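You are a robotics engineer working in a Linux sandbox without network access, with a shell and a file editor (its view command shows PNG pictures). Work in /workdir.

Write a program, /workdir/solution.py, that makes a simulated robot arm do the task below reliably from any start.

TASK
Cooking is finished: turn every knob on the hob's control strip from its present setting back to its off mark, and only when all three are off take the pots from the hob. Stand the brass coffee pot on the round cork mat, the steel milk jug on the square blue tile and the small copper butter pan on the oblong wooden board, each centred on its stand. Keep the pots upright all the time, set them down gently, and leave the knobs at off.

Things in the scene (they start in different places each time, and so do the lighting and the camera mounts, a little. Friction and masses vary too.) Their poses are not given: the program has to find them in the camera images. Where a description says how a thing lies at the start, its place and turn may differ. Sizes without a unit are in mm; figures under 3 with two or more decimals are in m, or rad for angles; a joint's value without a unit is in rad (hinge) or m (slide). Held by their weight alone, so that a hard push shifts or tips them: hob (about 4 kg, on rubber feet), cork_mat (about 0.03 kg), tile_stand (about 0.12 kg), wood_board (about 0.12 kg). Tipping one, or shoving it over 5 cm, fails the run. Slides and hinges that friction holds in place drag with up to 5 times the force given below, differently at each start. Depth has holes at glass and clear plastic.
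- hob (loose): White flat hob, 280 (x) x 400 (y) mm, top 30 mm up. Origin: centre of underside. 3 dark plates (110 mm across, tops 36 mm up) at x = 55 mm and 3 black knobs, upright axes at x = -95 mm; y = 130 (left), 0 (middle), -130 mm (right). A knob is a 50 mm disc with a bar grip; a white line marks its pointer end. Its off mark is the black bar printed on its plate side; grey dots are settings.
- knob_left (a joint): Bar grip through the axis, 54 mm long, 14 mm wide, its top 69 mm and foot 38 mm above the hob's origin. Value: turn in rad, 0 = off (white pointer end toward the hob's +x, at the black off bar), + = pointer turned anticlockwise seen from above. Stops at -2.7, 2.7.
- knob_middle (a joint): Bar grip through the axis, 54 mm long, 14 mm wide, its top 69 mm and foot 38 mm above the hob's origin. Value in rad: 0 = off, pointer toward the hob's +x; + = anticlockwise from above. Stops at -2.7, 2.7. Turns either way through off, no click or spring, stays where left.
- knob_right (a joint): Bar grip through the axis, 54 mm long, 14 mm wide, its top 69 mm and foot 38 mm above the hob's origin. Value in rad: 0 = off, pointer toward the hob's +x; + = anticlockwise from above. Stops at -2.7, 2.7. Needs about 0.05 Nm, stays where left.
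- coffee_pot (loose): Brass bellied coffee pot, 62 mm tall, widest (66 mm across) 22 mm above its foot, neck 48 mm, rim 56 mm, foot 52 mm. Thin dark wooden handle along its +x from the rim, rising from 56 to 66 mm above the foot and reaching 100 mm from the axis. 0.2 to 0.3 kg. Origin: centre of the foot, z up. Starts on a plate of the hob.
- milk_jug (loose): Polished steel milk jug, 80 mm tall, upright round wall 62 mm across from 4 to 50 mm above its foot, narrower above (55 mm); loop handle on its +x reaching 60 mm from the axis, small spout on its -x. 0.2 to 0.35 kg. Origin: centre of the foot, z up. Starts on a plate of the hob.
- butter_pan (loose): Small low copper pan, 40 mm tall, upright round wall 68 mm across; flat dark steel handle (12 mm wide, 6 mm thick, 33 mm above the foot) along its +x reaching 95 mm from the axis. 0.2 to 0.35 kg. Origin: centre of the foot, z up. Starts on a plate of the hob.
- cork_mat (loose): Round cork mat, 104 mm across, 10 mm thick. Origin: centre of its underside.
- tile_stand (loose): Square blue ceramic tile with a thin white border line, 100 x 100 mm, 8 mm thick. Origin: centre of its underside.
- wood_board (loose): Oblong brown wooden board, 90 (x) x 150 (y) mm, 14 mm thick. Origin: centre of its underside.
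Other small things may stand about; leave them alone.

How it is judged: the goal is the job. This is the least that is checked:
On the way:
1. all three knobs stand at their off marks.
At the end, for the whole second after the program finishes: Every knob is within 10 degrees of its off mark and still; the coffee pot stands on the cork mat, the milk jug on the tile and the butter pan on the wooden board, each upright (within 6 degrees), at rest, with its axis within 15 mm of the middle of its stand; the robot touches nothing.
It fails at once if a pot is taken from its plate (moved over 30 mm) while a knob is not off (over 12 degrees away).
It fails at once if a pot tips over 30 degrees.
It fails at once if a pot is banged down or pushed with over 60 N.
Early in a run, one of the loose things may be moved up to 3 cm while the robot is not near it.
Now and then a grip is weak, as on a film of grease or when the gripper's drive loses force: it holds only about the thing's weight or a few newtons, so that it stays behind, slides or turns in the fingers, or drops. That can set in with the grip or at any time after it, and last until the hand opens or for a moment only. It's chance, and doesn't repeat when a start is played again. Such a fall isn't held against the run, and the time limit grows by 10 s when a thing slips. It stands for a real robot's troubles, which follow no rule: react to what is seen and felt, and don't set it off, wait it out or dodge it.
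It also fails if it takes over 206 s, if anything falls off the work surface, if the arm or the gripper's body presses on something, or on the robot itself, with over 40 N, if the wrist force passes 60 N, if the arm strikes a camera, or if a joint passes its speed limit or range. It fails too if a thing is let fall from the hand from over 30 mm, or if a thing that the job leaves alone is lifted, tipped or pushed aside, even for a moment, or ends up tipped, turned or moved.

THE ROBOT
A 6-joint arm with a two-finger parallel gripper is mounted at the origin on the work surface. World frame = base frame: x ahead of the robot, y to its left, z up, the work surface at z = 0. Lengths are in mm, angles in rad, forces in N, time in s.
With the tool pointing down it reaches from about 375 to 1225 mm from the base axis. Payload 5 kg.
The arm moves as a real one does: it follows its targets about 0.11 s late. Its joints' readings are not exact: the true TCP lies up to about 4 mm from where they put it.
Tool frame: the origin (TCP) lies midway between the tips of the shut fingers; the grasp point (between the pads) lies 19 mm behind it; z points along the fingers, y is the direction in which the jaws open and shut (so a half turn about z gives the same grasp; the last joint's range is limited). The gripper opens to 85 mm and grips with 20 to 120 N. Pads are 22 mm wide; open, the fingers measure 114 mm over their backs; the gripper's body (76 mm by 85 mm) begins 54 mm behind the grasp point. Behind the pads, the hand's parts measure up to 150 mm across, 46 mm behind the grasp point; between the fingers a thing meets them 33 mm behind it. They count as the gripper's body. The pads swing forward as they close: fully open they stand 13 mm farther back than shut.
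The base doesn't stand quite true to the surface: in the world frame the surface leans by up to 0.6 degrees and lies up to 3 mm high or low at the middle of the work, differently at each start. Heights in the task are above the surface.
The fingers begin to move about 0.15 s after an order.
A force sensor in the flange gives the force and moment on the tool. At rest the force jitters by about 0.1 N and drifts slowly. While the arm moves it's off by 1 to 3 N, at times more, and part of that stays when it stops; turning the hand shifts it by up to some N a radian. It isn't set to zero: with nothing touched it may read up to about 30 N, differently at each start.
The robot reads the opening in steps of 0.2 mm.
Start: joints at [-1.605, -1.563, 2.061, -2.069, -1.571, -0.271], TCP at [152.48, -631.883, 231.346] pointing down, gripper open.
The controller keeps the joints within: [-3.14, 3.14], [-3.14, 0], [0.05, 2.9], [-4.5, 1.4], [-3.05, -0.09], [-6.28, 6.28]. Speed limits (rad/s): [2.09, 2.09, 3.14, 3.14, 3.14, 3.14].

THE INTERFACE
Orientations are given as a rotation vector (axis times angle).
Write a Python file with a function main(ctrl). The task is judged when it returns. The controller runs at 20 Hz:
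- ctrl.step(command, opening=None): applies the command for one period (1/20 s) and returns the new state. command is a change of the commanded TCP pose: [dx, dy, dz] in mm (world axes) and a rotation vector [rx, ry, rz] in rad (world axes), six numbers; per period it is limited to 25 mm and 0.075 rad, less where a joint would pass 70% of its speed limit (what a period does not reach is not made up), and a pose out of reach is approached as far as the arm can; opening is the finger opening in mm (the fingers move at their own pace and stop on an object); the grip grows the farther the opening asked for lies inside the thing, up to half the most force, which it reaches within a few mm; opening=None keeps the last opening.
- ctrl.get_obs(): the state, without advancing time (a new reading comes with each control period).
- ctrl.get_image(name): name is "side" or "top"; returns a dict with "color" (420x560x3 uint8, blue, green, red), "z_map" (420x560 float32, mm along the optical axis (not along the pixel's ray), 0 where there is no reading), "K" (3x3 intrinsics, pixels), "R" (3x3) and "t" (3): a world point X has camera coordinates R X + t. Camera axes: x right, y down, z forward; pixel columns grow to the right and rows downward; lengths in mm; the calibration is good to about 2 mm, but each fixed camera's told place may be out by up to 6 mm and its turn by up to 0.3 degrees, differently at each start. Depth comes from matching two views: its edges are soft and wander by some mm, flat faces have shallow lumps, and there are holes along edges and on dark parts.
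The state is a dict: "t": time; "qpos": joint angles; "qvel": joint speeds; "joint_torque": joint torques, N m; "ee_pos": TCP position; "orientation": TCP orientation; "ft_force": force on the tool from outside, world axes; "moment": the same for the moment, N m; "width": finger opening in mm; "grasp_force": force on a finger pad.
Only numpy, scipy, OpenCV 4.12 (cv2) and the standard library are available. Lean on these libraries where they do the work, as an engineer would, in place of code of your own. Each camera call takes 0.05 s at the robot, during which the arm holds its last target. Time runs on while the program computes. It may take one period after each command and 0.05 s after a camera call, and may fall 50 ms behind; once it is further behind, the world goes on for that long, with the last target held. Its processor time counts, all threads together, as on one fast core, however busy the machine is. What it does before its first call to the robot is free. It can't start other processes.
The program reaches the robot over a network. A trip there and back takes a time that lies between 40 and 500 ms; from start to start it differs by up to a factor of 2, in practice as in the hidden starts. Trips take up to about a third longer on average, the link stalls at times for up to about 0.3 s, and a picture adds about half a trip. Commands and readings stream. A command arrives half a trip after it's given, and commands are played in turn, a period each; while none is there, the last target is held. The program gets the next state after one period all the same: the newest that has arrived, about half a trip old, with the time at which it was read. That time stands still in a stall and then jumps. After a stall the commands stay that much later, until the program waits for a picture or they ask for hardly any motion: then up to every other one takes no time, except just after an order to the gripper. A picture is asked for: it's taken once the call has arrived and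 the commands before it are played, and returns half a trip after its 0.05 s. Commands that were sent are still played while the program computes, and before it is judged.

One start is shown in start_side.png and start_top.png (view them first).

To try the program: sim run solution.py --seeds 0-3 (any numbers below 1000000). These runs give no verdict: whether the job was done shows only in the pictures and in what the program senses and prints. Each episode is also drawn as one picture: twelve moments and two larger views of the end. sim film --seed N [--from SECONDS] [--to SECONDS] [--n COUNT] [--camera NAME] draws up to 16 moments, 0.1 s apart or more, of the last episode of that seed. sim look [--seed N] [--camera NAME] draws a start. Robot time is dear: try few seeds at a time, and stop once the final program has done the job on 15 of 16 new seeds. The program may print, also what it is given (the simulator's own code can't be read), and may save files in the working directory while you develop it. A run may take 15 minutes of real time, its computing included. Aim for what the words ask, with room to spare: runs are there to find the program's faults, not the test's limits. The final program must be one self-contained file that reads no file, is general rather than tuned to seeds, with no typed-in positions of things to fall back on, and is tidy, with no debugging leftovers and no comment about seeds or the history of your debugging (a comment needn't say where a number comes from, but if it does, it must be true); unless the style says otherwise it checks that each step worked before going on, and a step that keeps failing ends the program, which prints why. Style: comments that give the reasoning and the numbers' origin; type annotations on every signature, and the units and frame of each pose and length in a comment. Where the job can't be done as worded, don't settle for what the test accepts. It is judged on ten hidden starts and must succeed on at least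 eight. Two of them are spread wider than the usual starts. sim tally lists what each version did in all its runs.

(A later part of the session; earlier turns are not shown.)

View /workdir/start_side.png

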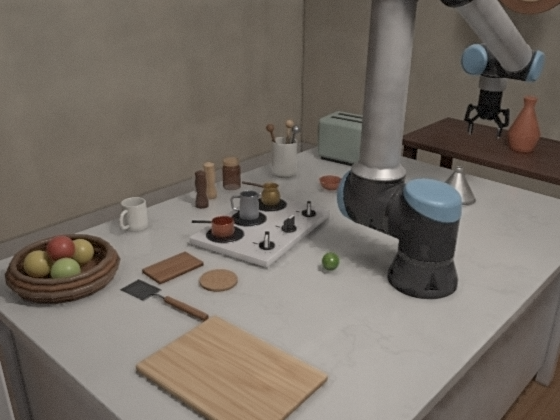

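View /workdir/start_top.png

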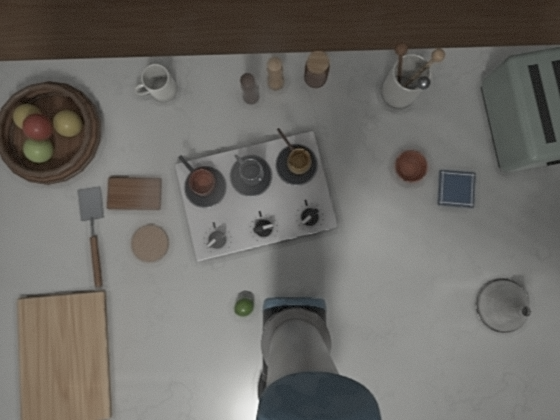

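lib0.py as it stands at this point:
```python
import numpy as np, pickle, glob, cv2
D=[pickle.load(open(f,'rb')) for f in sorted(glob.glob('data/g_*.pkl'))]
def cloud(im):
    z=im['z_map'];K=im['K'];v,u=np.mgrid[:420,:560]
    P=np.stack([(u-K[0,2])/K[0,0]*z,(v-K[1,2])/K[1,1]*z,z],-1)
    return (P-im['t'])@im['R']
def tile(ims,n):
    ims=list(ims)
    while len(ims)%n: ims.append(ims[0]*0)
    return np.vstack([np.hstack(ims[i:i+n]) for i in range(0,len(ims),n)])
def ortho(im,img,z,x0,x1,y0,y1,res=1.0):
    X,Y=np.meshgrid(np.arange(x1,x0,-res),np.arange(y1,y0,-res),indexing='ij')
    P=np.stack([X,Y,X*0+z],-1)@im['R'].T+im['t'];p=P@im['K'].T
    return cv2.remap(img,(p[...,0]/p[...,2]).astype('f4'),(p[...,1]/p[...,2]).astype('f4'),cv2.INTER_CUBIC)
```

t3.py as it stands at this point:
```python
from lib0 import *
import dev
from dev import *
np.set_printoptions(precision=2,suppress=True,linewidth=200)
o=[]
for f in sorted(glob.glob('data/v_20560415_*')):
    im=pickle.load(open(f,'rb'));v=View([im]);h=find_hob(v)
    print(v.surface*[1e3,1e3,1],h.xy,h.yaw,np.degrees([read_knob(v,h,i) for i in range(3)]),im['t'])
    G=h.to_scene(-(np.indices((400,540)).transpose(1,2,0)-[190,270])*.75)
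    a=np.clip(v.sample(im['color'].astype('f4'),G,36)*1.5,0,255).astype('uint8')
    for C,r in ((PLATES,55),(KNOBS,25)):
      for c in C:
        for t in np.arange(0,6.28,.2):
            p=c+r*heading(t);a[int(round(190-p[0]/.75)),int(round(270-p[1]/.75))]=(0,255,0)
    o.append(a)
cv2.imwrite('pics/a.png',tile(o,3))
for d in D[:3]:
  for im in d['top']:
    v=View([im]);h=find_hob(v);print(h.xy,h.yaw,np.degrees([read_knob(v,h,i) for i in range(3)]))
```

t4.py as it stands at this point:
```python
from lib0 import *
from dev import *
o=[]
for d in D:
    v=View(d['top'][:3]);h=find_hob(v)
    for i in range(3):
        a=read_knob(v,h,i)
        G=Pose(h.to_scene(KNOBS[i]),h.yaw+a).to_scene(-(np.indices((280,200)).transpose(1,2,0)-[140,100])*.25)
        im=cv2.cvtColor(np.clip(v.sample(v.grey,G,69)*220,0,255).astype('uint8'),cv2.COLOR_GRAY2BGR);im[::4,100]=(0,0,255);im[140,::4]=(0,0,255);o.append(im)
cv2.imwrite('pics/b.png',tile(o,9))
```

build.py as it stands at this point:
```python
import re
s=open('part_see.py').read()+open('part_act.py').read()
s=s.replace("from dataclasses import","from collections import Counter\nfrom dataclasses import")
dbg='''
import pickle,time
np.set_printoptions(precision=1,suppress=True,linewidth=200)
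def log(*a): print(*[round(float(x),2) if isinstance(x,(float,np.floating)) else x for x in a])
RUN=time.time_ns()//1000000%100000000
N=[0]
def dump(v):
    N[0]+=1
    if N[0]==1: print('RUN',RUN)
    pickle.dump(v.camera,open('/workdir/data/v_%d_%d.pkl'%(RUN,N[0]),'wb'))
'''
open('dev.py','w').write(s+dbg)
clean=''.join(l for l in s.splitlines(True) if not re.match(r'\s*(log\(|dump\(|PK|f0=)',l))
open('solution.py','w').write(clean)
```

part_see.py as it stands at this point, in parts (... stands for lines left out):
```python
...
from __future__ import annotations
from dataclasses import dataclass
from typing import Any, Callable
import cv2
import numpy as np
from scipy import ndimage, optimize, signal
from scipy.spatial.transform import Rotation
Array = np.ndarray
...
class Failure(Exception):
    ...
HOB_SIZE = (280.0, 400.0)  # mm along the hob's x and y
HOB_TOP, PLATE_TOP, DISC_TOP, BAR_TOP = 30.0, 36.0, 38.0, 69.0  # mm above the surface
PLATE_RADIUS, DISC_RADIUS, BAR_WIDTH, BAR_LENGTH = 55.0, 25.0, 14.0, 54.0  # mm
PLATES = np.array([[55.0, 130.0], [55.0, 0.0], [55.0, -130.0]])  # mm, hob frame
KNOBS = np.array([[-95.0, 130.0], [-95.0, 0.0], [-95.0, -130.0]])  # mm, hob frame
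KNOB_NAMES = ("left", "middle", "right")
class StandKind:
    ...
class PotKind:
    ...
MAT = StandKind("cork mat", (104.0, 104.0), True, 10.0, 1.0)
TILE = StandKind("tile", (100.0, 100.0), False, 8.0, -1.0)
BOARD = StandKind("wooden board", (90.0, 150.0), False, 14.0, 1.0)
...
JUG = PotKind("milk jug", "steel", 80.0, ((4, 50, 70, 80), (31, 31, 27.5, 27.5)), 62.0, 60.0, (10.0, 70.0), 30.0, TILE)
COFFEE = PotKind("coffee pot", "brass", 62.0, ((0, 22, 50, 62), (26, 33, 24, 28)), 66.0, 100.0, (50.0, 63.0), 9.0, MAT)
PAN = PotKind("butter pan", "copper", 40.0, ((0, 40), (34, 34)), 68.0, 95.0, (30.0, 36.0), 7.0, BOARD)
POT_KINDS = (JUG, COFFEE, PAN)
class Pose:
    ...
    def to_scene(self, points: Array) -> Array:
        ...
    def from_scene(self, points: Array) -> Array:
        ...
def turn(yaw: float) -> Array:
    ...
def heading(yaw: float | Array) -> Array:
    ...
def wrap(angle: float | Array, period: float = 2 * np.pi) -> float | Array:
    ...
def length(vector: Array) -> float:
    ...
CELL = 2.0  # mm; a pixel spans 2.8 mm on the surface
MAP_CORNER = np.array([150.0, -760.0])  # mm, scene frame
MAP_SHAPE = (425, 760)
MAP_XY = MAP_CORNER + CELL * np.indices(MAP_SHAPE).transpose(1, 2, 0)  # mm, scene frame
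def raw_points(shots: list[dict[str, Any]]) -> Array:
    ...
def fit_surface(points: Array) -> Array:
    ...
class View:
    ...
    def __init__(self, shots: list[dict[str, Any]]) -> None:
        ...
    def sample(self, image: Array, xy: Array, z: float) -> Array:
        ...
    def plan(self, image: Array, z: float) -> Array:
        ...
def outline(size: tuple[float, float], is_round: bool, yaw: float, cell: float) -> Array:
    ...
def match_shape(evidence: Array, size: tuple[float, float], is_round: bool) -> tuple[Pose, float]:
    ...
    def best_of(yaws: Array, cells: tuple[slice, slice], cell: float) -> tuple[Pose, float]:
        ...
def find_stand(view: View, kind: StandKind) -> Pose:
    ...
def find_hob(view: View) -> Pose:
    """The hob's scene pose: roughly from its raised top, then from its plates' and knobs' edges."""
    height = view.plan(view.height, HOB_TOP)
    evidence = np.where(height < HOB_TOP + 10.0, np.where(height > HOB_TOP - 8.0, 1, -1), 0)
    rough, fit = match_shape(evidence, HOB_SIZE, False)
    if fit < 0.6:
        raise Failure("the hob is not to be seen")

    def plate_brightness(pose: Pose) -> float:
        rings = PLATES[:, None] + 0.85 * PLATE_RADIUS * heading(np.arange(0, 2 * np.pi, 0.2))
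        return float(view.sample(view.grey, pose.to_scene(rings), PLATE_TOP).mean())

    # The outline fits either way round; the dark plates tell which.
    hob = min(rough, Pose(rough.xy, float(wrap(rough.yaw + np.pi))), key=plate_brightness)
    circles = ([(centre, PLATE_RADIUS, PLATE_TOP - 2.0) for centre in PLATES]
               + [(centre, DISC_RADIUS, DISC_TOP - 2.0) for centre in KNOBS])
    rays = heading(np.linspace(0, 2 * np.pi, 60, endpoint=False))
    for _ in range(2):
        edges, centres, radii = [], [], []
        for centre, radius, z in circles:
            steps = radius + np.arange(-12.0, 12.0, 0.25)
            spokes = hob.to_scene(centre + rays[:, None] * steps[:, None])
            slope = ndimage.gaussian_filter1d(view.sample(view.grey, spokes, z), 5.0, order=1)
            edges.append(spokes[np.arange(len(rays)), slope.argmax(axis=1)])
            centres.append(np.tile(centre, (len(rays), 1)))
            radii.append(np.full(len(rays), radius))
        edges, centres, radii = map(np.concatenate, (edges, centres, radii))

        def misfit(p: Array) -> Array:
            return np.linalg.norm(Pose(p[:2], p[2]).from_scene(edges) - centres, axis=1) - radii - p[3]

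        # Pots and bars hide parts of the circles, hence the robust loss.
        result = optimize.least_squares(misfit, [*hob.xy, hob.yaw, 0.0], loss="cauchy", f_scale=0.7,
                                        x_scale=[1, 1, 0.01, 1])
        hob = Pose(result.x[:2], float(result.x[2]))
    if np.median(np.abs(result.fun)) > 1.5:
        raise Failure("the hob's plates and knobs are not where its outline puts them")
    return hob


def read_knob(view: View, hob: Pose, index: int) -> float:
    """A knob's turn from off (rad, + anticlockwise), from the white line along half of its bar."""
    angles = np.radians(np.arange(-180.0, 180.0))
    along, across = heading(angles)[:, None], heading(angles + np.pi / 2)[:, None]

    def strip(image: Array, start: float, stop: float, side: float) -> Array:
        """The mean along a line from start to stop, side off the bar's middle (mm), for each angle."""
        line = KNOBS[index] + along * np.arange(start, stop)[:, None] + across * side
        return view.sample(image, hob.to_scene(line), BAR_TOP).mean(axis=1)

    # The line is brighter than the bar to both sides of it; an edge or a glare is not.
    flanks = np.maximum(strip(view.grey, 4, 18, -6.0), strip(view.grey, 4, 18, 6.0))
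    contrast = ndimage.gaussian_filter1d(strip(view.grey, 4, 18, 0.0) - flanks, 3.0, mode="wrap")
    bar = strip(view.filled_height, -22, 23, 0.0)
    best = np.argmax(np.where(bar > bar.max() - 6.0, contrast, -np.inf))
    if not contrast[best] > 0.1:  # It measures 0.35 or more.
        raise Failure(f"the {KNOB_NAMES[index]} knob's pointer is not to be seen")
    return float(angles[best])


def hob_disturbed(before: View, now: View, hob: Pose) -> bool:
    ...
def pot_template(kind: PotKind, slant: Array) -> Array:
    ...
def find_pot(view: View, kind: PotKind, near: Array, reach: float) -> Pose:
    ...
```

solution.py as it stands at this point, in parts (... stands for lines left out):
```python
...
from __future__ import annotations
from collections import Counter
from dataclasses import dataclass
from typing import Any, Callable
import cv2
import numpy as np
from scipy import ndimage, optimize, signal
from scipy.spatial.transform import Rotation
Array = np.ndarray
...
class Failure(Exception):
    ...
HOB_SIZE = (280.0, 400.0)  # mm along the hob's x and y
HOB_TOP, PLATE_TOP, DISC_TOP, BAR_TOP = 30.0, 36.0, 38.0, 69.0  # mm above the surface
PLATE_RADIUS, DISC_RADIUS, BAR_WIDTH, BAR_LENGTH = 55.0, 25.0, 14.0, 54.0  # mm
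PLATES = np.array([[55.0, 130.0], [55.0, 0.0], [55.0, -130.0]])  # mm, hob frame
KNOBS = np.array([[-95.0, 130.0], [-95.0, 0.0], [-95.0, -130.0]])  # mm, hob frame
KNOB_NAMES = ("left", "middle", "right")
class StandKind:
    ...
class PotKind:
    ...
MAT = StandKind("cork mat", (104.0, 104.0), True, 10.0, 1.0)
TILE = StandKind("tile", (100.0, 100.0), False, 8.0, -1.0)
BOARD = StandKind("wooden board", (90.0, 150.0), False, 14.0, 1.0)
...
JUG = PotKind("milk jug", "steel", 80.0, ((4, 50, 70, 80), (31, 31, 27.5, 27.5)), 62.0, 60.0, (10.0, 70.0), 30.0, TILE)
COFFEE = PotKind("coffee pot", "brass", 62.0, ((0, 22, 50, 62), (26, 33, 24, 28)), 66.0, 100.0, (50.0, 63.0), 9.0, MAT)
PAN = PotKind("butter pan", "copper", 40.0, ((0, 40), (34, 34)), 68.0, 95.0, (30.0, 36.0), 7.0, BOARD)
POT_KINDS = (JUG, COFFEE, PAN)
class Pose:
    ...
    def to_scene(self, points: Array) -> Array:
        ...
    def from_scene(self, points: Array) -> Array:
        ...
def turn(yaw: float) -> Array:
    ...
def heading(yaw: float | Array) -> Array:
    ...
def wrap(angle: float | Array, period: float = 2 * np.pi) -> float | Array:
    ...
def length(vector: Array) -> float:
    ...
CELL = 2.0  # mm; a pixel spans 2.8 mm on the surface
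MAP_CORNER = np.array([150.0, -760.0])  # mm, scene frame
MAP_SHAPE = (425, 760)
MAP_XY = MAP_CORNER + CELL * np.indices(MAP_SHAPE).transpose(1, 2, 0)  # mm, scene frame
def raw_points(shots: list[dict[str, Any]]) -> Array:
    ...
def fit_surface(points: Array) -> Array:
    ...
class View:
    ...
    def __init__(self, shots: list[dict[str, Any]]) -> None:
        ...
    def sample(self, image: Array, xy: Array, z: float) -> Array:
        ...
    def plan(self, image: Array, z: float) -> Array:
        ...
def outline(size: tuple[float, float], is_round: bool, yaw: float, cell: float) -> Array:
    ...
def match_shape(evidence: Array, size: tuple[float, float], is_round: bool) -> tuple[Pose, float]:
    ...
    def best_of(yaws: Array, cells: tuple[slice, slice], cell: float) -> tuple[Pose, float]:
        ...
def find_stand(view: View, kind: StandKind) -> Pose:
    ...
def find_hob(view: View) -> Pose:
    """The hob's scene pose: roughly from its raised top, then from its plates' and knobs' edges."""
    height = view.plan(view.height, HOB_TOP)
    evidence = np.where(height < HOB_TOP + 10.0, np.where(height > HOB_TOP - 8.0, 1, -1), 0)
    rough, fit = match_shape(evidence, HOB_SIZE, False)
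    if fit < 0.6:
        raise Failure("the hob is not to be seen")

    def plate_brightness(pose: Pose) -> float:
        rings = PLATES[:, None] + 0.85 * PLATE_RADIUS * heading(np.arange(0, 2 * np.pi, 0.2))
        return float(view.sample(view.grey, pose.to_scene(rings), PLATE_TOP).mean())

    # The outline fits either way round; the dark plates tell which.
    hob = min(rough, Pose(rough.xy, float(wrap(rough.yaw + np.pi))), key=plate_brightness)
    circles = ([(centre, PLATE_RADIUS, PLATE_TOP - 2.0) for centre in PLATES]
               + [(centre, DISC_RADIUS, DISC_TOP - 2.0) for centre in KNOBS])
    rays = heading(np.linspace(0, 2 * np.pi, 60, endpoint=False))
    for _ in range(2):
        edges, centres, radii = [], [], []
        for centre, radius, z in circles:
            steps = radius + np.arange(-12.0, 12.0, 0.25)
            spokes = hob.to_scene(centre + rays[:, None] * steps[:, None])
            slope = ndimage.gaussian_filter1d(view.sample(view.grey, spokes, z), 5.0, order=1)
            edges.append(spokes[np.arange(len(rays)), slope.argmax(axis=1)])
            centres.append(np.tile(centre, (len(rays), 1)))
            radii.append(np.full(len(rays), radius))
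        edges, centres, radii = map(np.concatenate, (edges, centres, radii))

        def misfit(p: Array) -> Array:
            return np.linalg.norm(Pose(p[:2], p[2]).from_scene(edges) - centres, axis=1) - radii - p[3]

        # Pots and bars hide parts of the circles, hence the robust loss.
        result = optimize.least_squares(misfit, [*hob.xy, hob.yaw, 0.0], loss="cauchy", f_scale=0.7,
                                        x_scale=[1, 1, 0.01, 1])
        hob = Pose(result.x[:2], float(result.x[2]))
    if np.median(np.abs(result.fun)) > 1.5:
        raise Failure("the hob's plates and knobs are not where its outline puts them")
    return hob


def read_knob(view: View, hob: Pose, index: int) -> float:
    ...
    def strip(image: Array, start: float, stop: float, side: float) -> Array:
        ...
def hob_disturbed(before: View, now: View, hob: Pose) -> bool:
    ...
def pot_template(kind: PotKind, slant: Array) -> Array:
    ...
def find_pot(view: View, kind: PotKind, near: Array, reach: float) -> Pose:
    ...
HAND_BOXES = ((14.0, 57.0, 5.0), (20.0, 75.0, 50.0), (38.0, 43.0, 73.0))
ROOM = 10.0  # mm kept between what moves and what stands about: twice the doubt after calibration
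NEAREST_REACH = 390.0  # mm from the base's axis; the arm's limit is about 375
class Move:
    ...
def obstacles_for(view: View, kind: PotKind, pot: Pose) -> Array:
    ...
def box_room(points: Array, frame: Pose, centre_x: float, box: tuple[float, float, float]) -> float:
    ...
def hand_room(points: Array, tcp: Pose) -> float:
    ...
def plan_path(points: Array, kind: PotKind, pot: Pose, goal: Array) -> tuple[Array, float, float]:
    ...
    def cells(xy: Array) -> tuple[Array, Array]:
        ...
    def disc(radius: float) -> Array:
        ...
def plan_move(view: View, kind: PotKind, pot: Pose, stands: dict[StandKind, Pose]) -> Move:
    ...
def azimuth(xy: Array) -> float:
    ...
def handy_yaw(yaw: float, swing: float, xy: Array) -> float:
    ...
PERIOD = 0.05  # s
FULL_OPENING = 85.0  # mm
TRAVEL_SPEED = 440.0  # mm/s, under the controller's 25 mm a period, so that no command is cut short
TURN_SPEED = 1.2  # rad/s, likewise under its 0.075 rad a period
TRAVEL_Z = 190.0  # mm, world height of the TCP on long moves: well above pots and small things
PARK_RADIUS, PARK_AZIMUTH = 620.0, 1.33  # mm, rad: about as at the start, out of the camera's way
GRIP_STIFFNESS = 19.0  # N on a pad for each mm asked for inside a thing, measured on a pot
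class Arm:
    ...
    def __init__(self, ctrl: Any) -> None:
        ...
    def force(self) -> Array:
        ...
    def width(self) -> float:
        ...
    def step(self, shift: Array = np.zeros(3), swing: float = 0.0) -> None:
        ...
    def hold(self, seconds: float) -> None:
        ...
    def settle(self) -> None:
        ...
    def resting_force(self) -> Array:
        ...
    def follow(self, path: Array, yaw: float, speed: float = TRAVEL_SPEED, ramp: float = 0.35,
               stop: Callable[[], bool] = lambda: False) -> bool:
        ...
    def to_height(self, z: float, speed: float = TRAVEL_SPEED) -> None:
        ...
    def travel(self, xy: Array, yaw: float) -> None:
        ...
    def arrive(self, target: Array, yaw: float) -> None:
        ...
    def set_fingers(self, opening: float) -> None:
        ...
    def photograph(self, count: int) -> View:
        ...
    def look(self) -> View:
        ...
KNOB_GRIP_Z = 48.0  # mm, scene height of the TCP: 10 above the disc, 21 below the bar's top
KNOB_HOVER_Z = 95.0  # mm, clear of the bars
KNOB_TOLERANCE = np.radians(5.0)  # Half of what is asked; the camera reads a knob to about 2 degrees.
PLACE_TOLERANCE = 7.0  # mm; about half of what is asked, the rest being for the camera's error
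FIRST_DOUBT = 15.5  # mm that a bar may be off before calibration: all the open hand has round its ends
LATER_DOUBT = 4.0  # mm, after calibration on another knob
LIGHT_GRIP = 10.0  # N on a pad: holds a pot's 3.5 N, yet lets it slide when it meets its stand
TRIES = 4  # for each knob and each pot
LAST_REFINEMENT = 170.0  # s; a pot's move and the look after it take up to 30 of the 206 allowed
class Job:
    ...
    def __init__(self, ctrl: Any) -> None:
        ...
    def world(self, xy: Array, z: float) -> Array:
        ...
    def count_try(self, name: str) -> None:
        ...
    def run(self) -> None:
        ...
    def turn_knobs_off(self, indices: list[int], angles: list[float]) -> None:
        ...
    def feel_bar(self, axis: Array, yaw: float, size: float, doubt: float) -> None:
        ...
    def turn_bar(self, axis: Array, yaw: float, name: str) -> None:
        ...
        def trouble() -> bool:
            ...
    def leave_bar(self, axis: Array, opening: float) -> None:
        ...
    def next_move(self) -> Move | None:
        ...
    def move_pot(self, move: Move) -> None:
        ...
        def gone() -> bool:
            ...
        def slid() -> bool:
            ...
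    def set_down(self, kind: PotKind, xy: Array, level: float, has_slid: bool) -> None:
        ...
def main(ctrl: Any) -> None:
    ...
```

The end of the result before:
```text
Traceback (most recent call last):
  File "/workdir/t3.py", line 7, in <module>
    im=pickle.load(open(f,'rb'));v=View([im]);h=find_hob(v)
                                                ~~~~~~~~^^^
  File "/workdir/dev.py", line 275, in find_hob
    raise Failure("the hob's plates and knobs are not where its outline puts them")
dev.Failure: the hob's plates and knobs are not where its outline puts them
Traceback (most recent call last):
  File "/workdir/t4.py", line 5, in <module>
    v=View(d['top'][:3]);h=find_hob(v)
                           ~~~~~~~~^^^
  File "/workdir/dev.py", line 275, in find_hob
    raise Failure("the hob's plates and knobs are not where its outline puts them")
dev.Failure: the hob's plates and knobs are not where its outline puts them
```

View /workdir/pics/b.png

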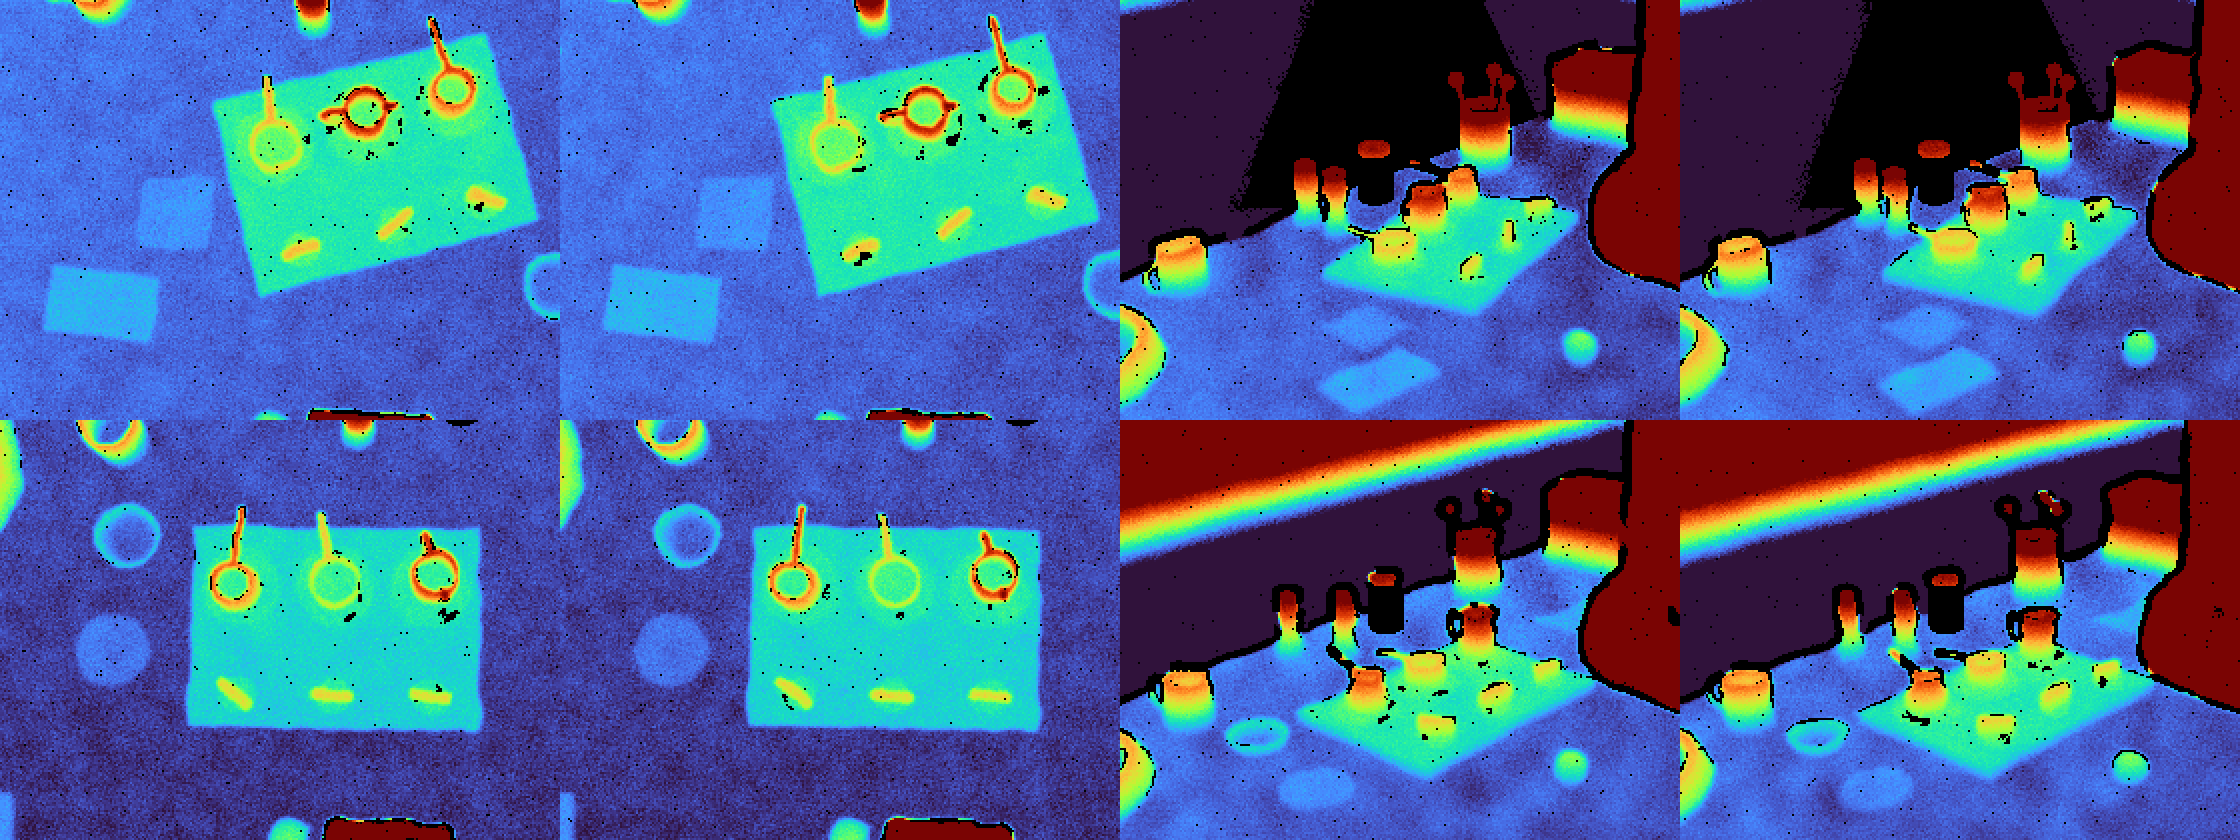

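```bash
cd /workdir; cat > t5.py <<'E'
from lib0 import *
import dev
src=open('dev.py').read().replace("    if np.median(np.abs(result.fun)) > 1.5:","    print(result.x[3],np.percentile(result.fun.reshape(6,-1),[20,50,80],axis=1).T.ravel())\n    if 0:")
exec(src)
for d in D[:6]: find_hob(View(d['top'][:3]))
E
python3 t5.py
```

```text
0.7495733744977369 [-0.2  0.5  2.   0.1  1.4  2.3 -0.   1.3  2.2 -2.7 -0.8  0.2 -3.5 -1.1 -0.3 -2.8 -1.   0.2]
-0.5237431067673509 [-0.1  0.6  2.9  0.7  2.4  3.4  1.3  2.8  3.3 -0.5 -0.1  1.1 -0.6 -0.4  1.2 -0.8 -0.5  0.2]
1.8875987607888507 [-0.2  0.4  1.1 -0.1  0.3  1.2 -0.2  0.5  1.2 -3.1 -2.8 -2.1 -3.1 -2.7 -0.9 -3.2 -2.7 -0.9]
0.5008624393552349 [ 0.2  1.   3.5  0.2  0.9  3.   0.   0.9  3.1 -2.4 -0.7  0.1 -2.4 -0.8 -0.1 -2.5 -0.8 -0. ]
1.2550615638866272 [-0.   0.8  1.9 -0.1  0.5  1.1  0.1  0.7  1.4 -3.7 -1.5 -0.6 -2.9 -1.9 -0.7 -2.7 -1.8 -0.5]
0.31768722671516303 [ 0.   0.7  1.6 -0.2  0.9  1.6  0.2  0.8  1.6 -1.6 -0.7  0.2 -1.4 -0.9  0.1 -1.1 -0.7  0.3]
```

```bash
cd /workdir; python3 - <<'E'
s=open('part_see.py').read()
s=s.replace('''PLATE_TOP - 2.0) for centre in PLATES]''','''(HOB_TOP + PLATE_TOP) / 2) for centre in PLATES]''').replace("DISC_TOP - 2.0) for","(HOB_TOP + DISC_TOP) / 2) for")
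s=s.replace('''            return np.linalg.norm(Pose(p[:2], p[2]).from_scene(edges) - centres, axis=1) - radii - p[3]
''','''            # The plates' rims make them look larger, so each sort of circle has its own allowance.
            seen = radii + np.where(radii == PLATE_RADIUS, p[3], p[4])
            return np.linalg.norm(Pose(p[:2], p[2]).from_scene(edges) - centres, axis=1) - seen
''').replace('''[*hob.xy, hob.yaw, 0.0], loss="cauchy", f_scale=0.7,
                                        x_scale=[1, 1, 0.01, 1])''','''[*hob.xy, hob.yaw, 0.0, 0.0], loss="soft_l1", f_scale=0.5,
                                        x_scale=[1, 1, 0.01, 1, 1])''').replace("np.abs(result.fun)) > 1.5:","np.abs(result.fun)) > 2.5:  # It measures under 1 mm.")
open('part_see.py','w').write(s)
E
python3 build.py; sed -i 's/> 1.5:/> 2.5:/; s/result.x\[3\],/result.x[3:],np.median(np.abs(result.fun)),/; s/D\[:6\]/D/' t5.py; python3 t5.py; python3 t3.py; python3 t4.py
```

View /workdir/pics/b.png

```text
[ 2.  -0.8] 0.5084537261904423 [-1.4 -0.3  0.6 -0.8  0.3  1.  -0.7  0.1  0.8 -0.5  0.1  2.1 -0.7 -0.2  0.3 -0.2  0.1  0.3]
[ 1.4 -0.7] 0.8135859274122126 [-1.6 -1.   0.1 -0.9  0.1  1.5 -0.4  0.7  1.5 -0.7  0.3  0.9 -0.6 -0.1  1.5 -0.9 -0.   0.4]
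[ 2.4 -0.8] 0.4454599543493103 [-0.6  0.1  0.6 -0.6 -0.1  0.7 -0.6  0.1  0.8 -0.5 -0.   0.3 -0.5 -0.   0.8 -0.4 -0.   1.8]
[ 2.  -0.8] 0.4807912722805874 [-0.7  0.3  0.9 -0.8 -0.   0.5 -0.8 -0.   0.5 -0.3 -0.   0.6 -0.5 -0.   0.8 -0.5 -0.2  0.8]
[ 2.  -0.7] 0.4971341860741454 [-0.5  0.1  0.8 -0.7 -0.2  0.3 -0.8  0.   0.8 -0.6 -0.1  0.5 -0.5 -0.1  0.4 -0.3  0.   1.3]
[ 1.2 -0.4] 0.5559853129725383 [-0.9 -0.2  1.1 -1.4 -0.1  0.9 -0.4  0.1  0.7 -0.6 -0.2  0.6 -0.5 -0.1  0.8 -0.5  0.1  0.9]
[ 2.3 -0.8] 0.4533054864715087 [-1.1 -0.1  0.7 -1.1  0.3  0.7 -0.8 -0.1  0.7 -0.5 -0.2  0.4 -0.4  0.1  0.6 -0.4  0.   0.6]
[ 0.2 -0.8] 0.6789159352323519 [-1.8 -1.  -0.2 -0.7 -0.   0.7  0.2  1.2  2.  -0.6 -0.3  0.3 -0.4  0.1  0.9 -0.5  0.   1.3]
[ 0.1 -0.6] 0.562558244036147 [-0.6 -0.1  1.  -0.6 -0.2  0.5 -0.3  0.2  1.8 -0.6  0.1  1.2 -0.4 -0.2  1.2 -0.4 -0.1  0.7]
[ 1.5 -0.8] 0.5270610476792701 [-0.7  0.   0.8 -0.9 -0.2  0.8 -0.5  0.   1.  -0.3  0.1  0.6 -0.5 -0.2  0.6 -0.5 -0.   0.8]
[ 2.6 -0.4] 0.4119443381498904 [-0.4  0.1  0.6 -0.4 -0.   0.4 -0.7 -0.1  0.4 -0.5 -0.1  0.7 -0.4 -0.1  1.1 -0.6 -0.1  3.1]
[ 1.2 -0.9] 0.4194870604125711 [-0.6  0.2  1.4 -0.9 -0.4  0.3 -0.4  0.1  0.8 -0.4 -0.2  0.4 -0.4 -0.1  0.4 -0.4  0.1  0.8]
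[-9.87  4.6   3.4 ] [553.13  61.97] -0.23234074005774605 [ 70. -95. 115.] [  19.4   486.09 1162.1 ]
[-10.46   4.44   3.56] [553.1   61.99] -0.23276627625352594 [-1.  0.  2.] [  19.4   486.09 1162.1 ]
[-10.03   4.5    3.38] [552.77  61.71] -0.230786191621765 [0. 0. 1.] [  19.4   486.09 1162.1 ]
[-10.24   4.51   3.49] [552.63  61.92] -0.23186215005034663 [0. 1. 2.] [  19.4   486.09 1162.1 ]
[-10.37   4.42   3.49] [552.6   62.18] -0.23335326560327 [0. 0. 1.] [  19.4   486.09 1162.1 ]
[-10.11   4.59   3.31] [552.65  62.16] -0.2319366102695871 [0. 1. 2.] [  19.4   486.09 1162.1 ]
[-9.99  4.9   3.34] [552.61  62.11] -0.2322724204625397 [0. 0. 2.] [  19.4   486.09 1162.1 ]
[602.37 -12.31] 0.2769903081026906 [ 95. -63.  59.]
[602.37 -12.36] 0.27676374688263794 [ 95. -63.  59.]
[602.27 -12.37] 0.27698716841666676 [ 94. -63.  58.]
[602.39 -12.28] 0.27704895385573913 [ 95. -63.  59.]
[513.16  66.34] 0.005889829243275246 [ 54. -91.  82.]
[513.16  66.46] 0.006021386106425514 [ 54. -91.  82.]
[513.19  66.44] 0.005579760647322295 [ 54. -91.  82.]
[513.22  66.62] 0.006652498182916745 [ 53. -92.  83.]
[553.13  61.92] -0.23089425110602244 [ 69. -95. 116.]
[553.16  61.95] -0.23190606577587372 [ 70. -95. 116.]
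[553.2   61.93] -0.23225054060988767 [ 70. -95. 116.]
[553.17  61.95] -0.2321274537395139 [ 70. -95. 116.]
```

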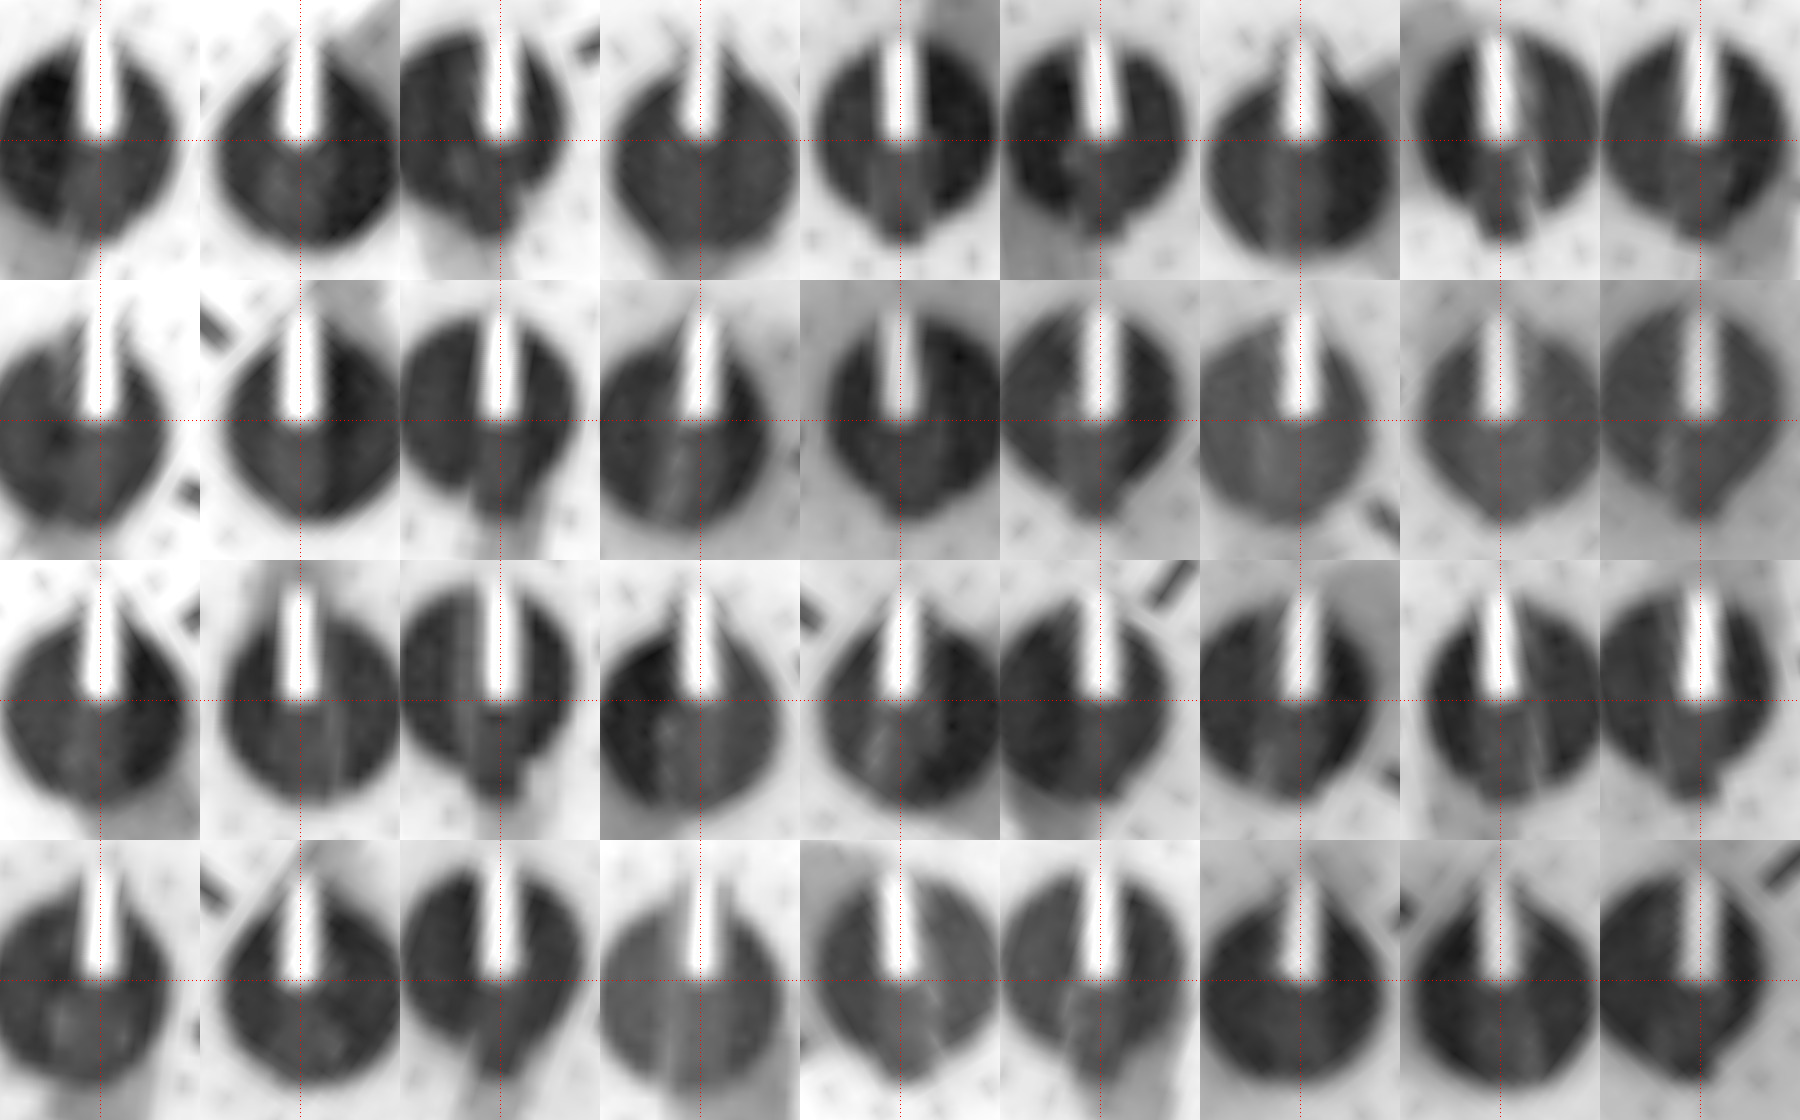

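```bash
cd /workdir; python3 - <<'E'
s=open('part_see.py').read()
s=s.replace('''    return float(angles[best])

''','''
    # Half a mm of error in the axis would skew that by 3 degrees, so the line's own slope refines it.
    radii, sides = np.arange(3.0, 21.0), np.linspace(-10.0, 10.0, 201)
    patch = Pose(KNOBS[index], angles[best]).to_scene(np.stack(np.meshgrid(radii, sides, indexing="ij"), -1))
    ridge = -ndimage.gaussian_filter1d(view.sample(view.grey, hob.to_scene(patch), BAR_TOP), 20.0, order=2)
    middles = sides[np.where(np.abs(sides) < 3.0, ridge, -np.inf).argmax(axis=1)]
    # The axis counts as three more points on the line.
    slope = np.polyfit([0.0, 0.0, 0.0, *radii], [0.0, 0.0, 0.0, *middles], 1)[0]
    return float(wrap(angles[best] + slope))

''')
open('part_see.py','w').write(s)
E
python3 build.py; python3 t3.py; python3 t4.py
```

View /workdir/pics/b.png

```text
[-9.87  4.6   3.4 ] [553.13  61.97] -0.23234074005774605 [ 68.21 -91.74 115.9 ] [  19.4   486.09 1162.1 ]
[-10.46   4.44   3.56] [553.1   61.99] -0.23276627625352594 [-1.72  0.45  0.1 ] [  19.4   486.09 1162.1 ]
[-10.03   4.5    3.38] [552.77  61.71] -0.230786191621765 [-0.82 -0.65  1.97] [  19.4   486.09 1162.1 ]
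[-10.24   4.51   3.49] [552.63  61.92] -0.23186215005034663 [-1.9  -0.91  1.1 ] [  19.4   486.09 1162.1 ]
[-10.37   4.42   3.49] [552.6   62.18] -0.23335326560327 [-1.46 -2.34  0.74] [  19.4   486.09 1162.1 ]
[-10.11   4.59   3.31] [552.65  62.16] -0.2319366102695871 [-1.5  -0.74  0.63] [  19.4   486.09 1162.1 ]
[-9.99  4.9   3.34] [552.61  62.11] -0.2322724204625397 [-2.47 -0.7   1.17] [  19.4   486.09 1162.1 ]
[602.37 -12.31] 0.2769903081026906 [ 95.22 -65.74  56.68]
[602.37 -12.36] 0.27676374688263794 [ 95.12 -66.76  56.69]
[602.27 -12.37] 0.27698716841666676 [ 95.1  -65.3   56.55]
[602.39 -12.28] 0.27704895385573913 [ 95.58 -65.18  56.12]
[513.16  66.34] 0.005889829243275246 [ 50.2  -93.27  80.86]
[513.16  66.46] 0.006021386106425514 [ 50.54 -92.65  81.42]
[513.19  66.44] 0.005579760647322295 [ 49.95 -92.7   81.7 ]
[513.22  66.62] 0.006652498182916745 [ 50.33 -93.89  81.36]
[553.13  61.92] -0.23089425110602244 [ 68.59 -92.67 115.35]
[553.16  61.95] -0.23190606577587372 [ 69.21 -91.88 116.16]
[553.2   61.93] -0.23225054060988767 [ 68.88 -92.43 116.03]
[553.17  61.95] -0.2321274537395139 [ 69.06 -92.06 115.71]
```

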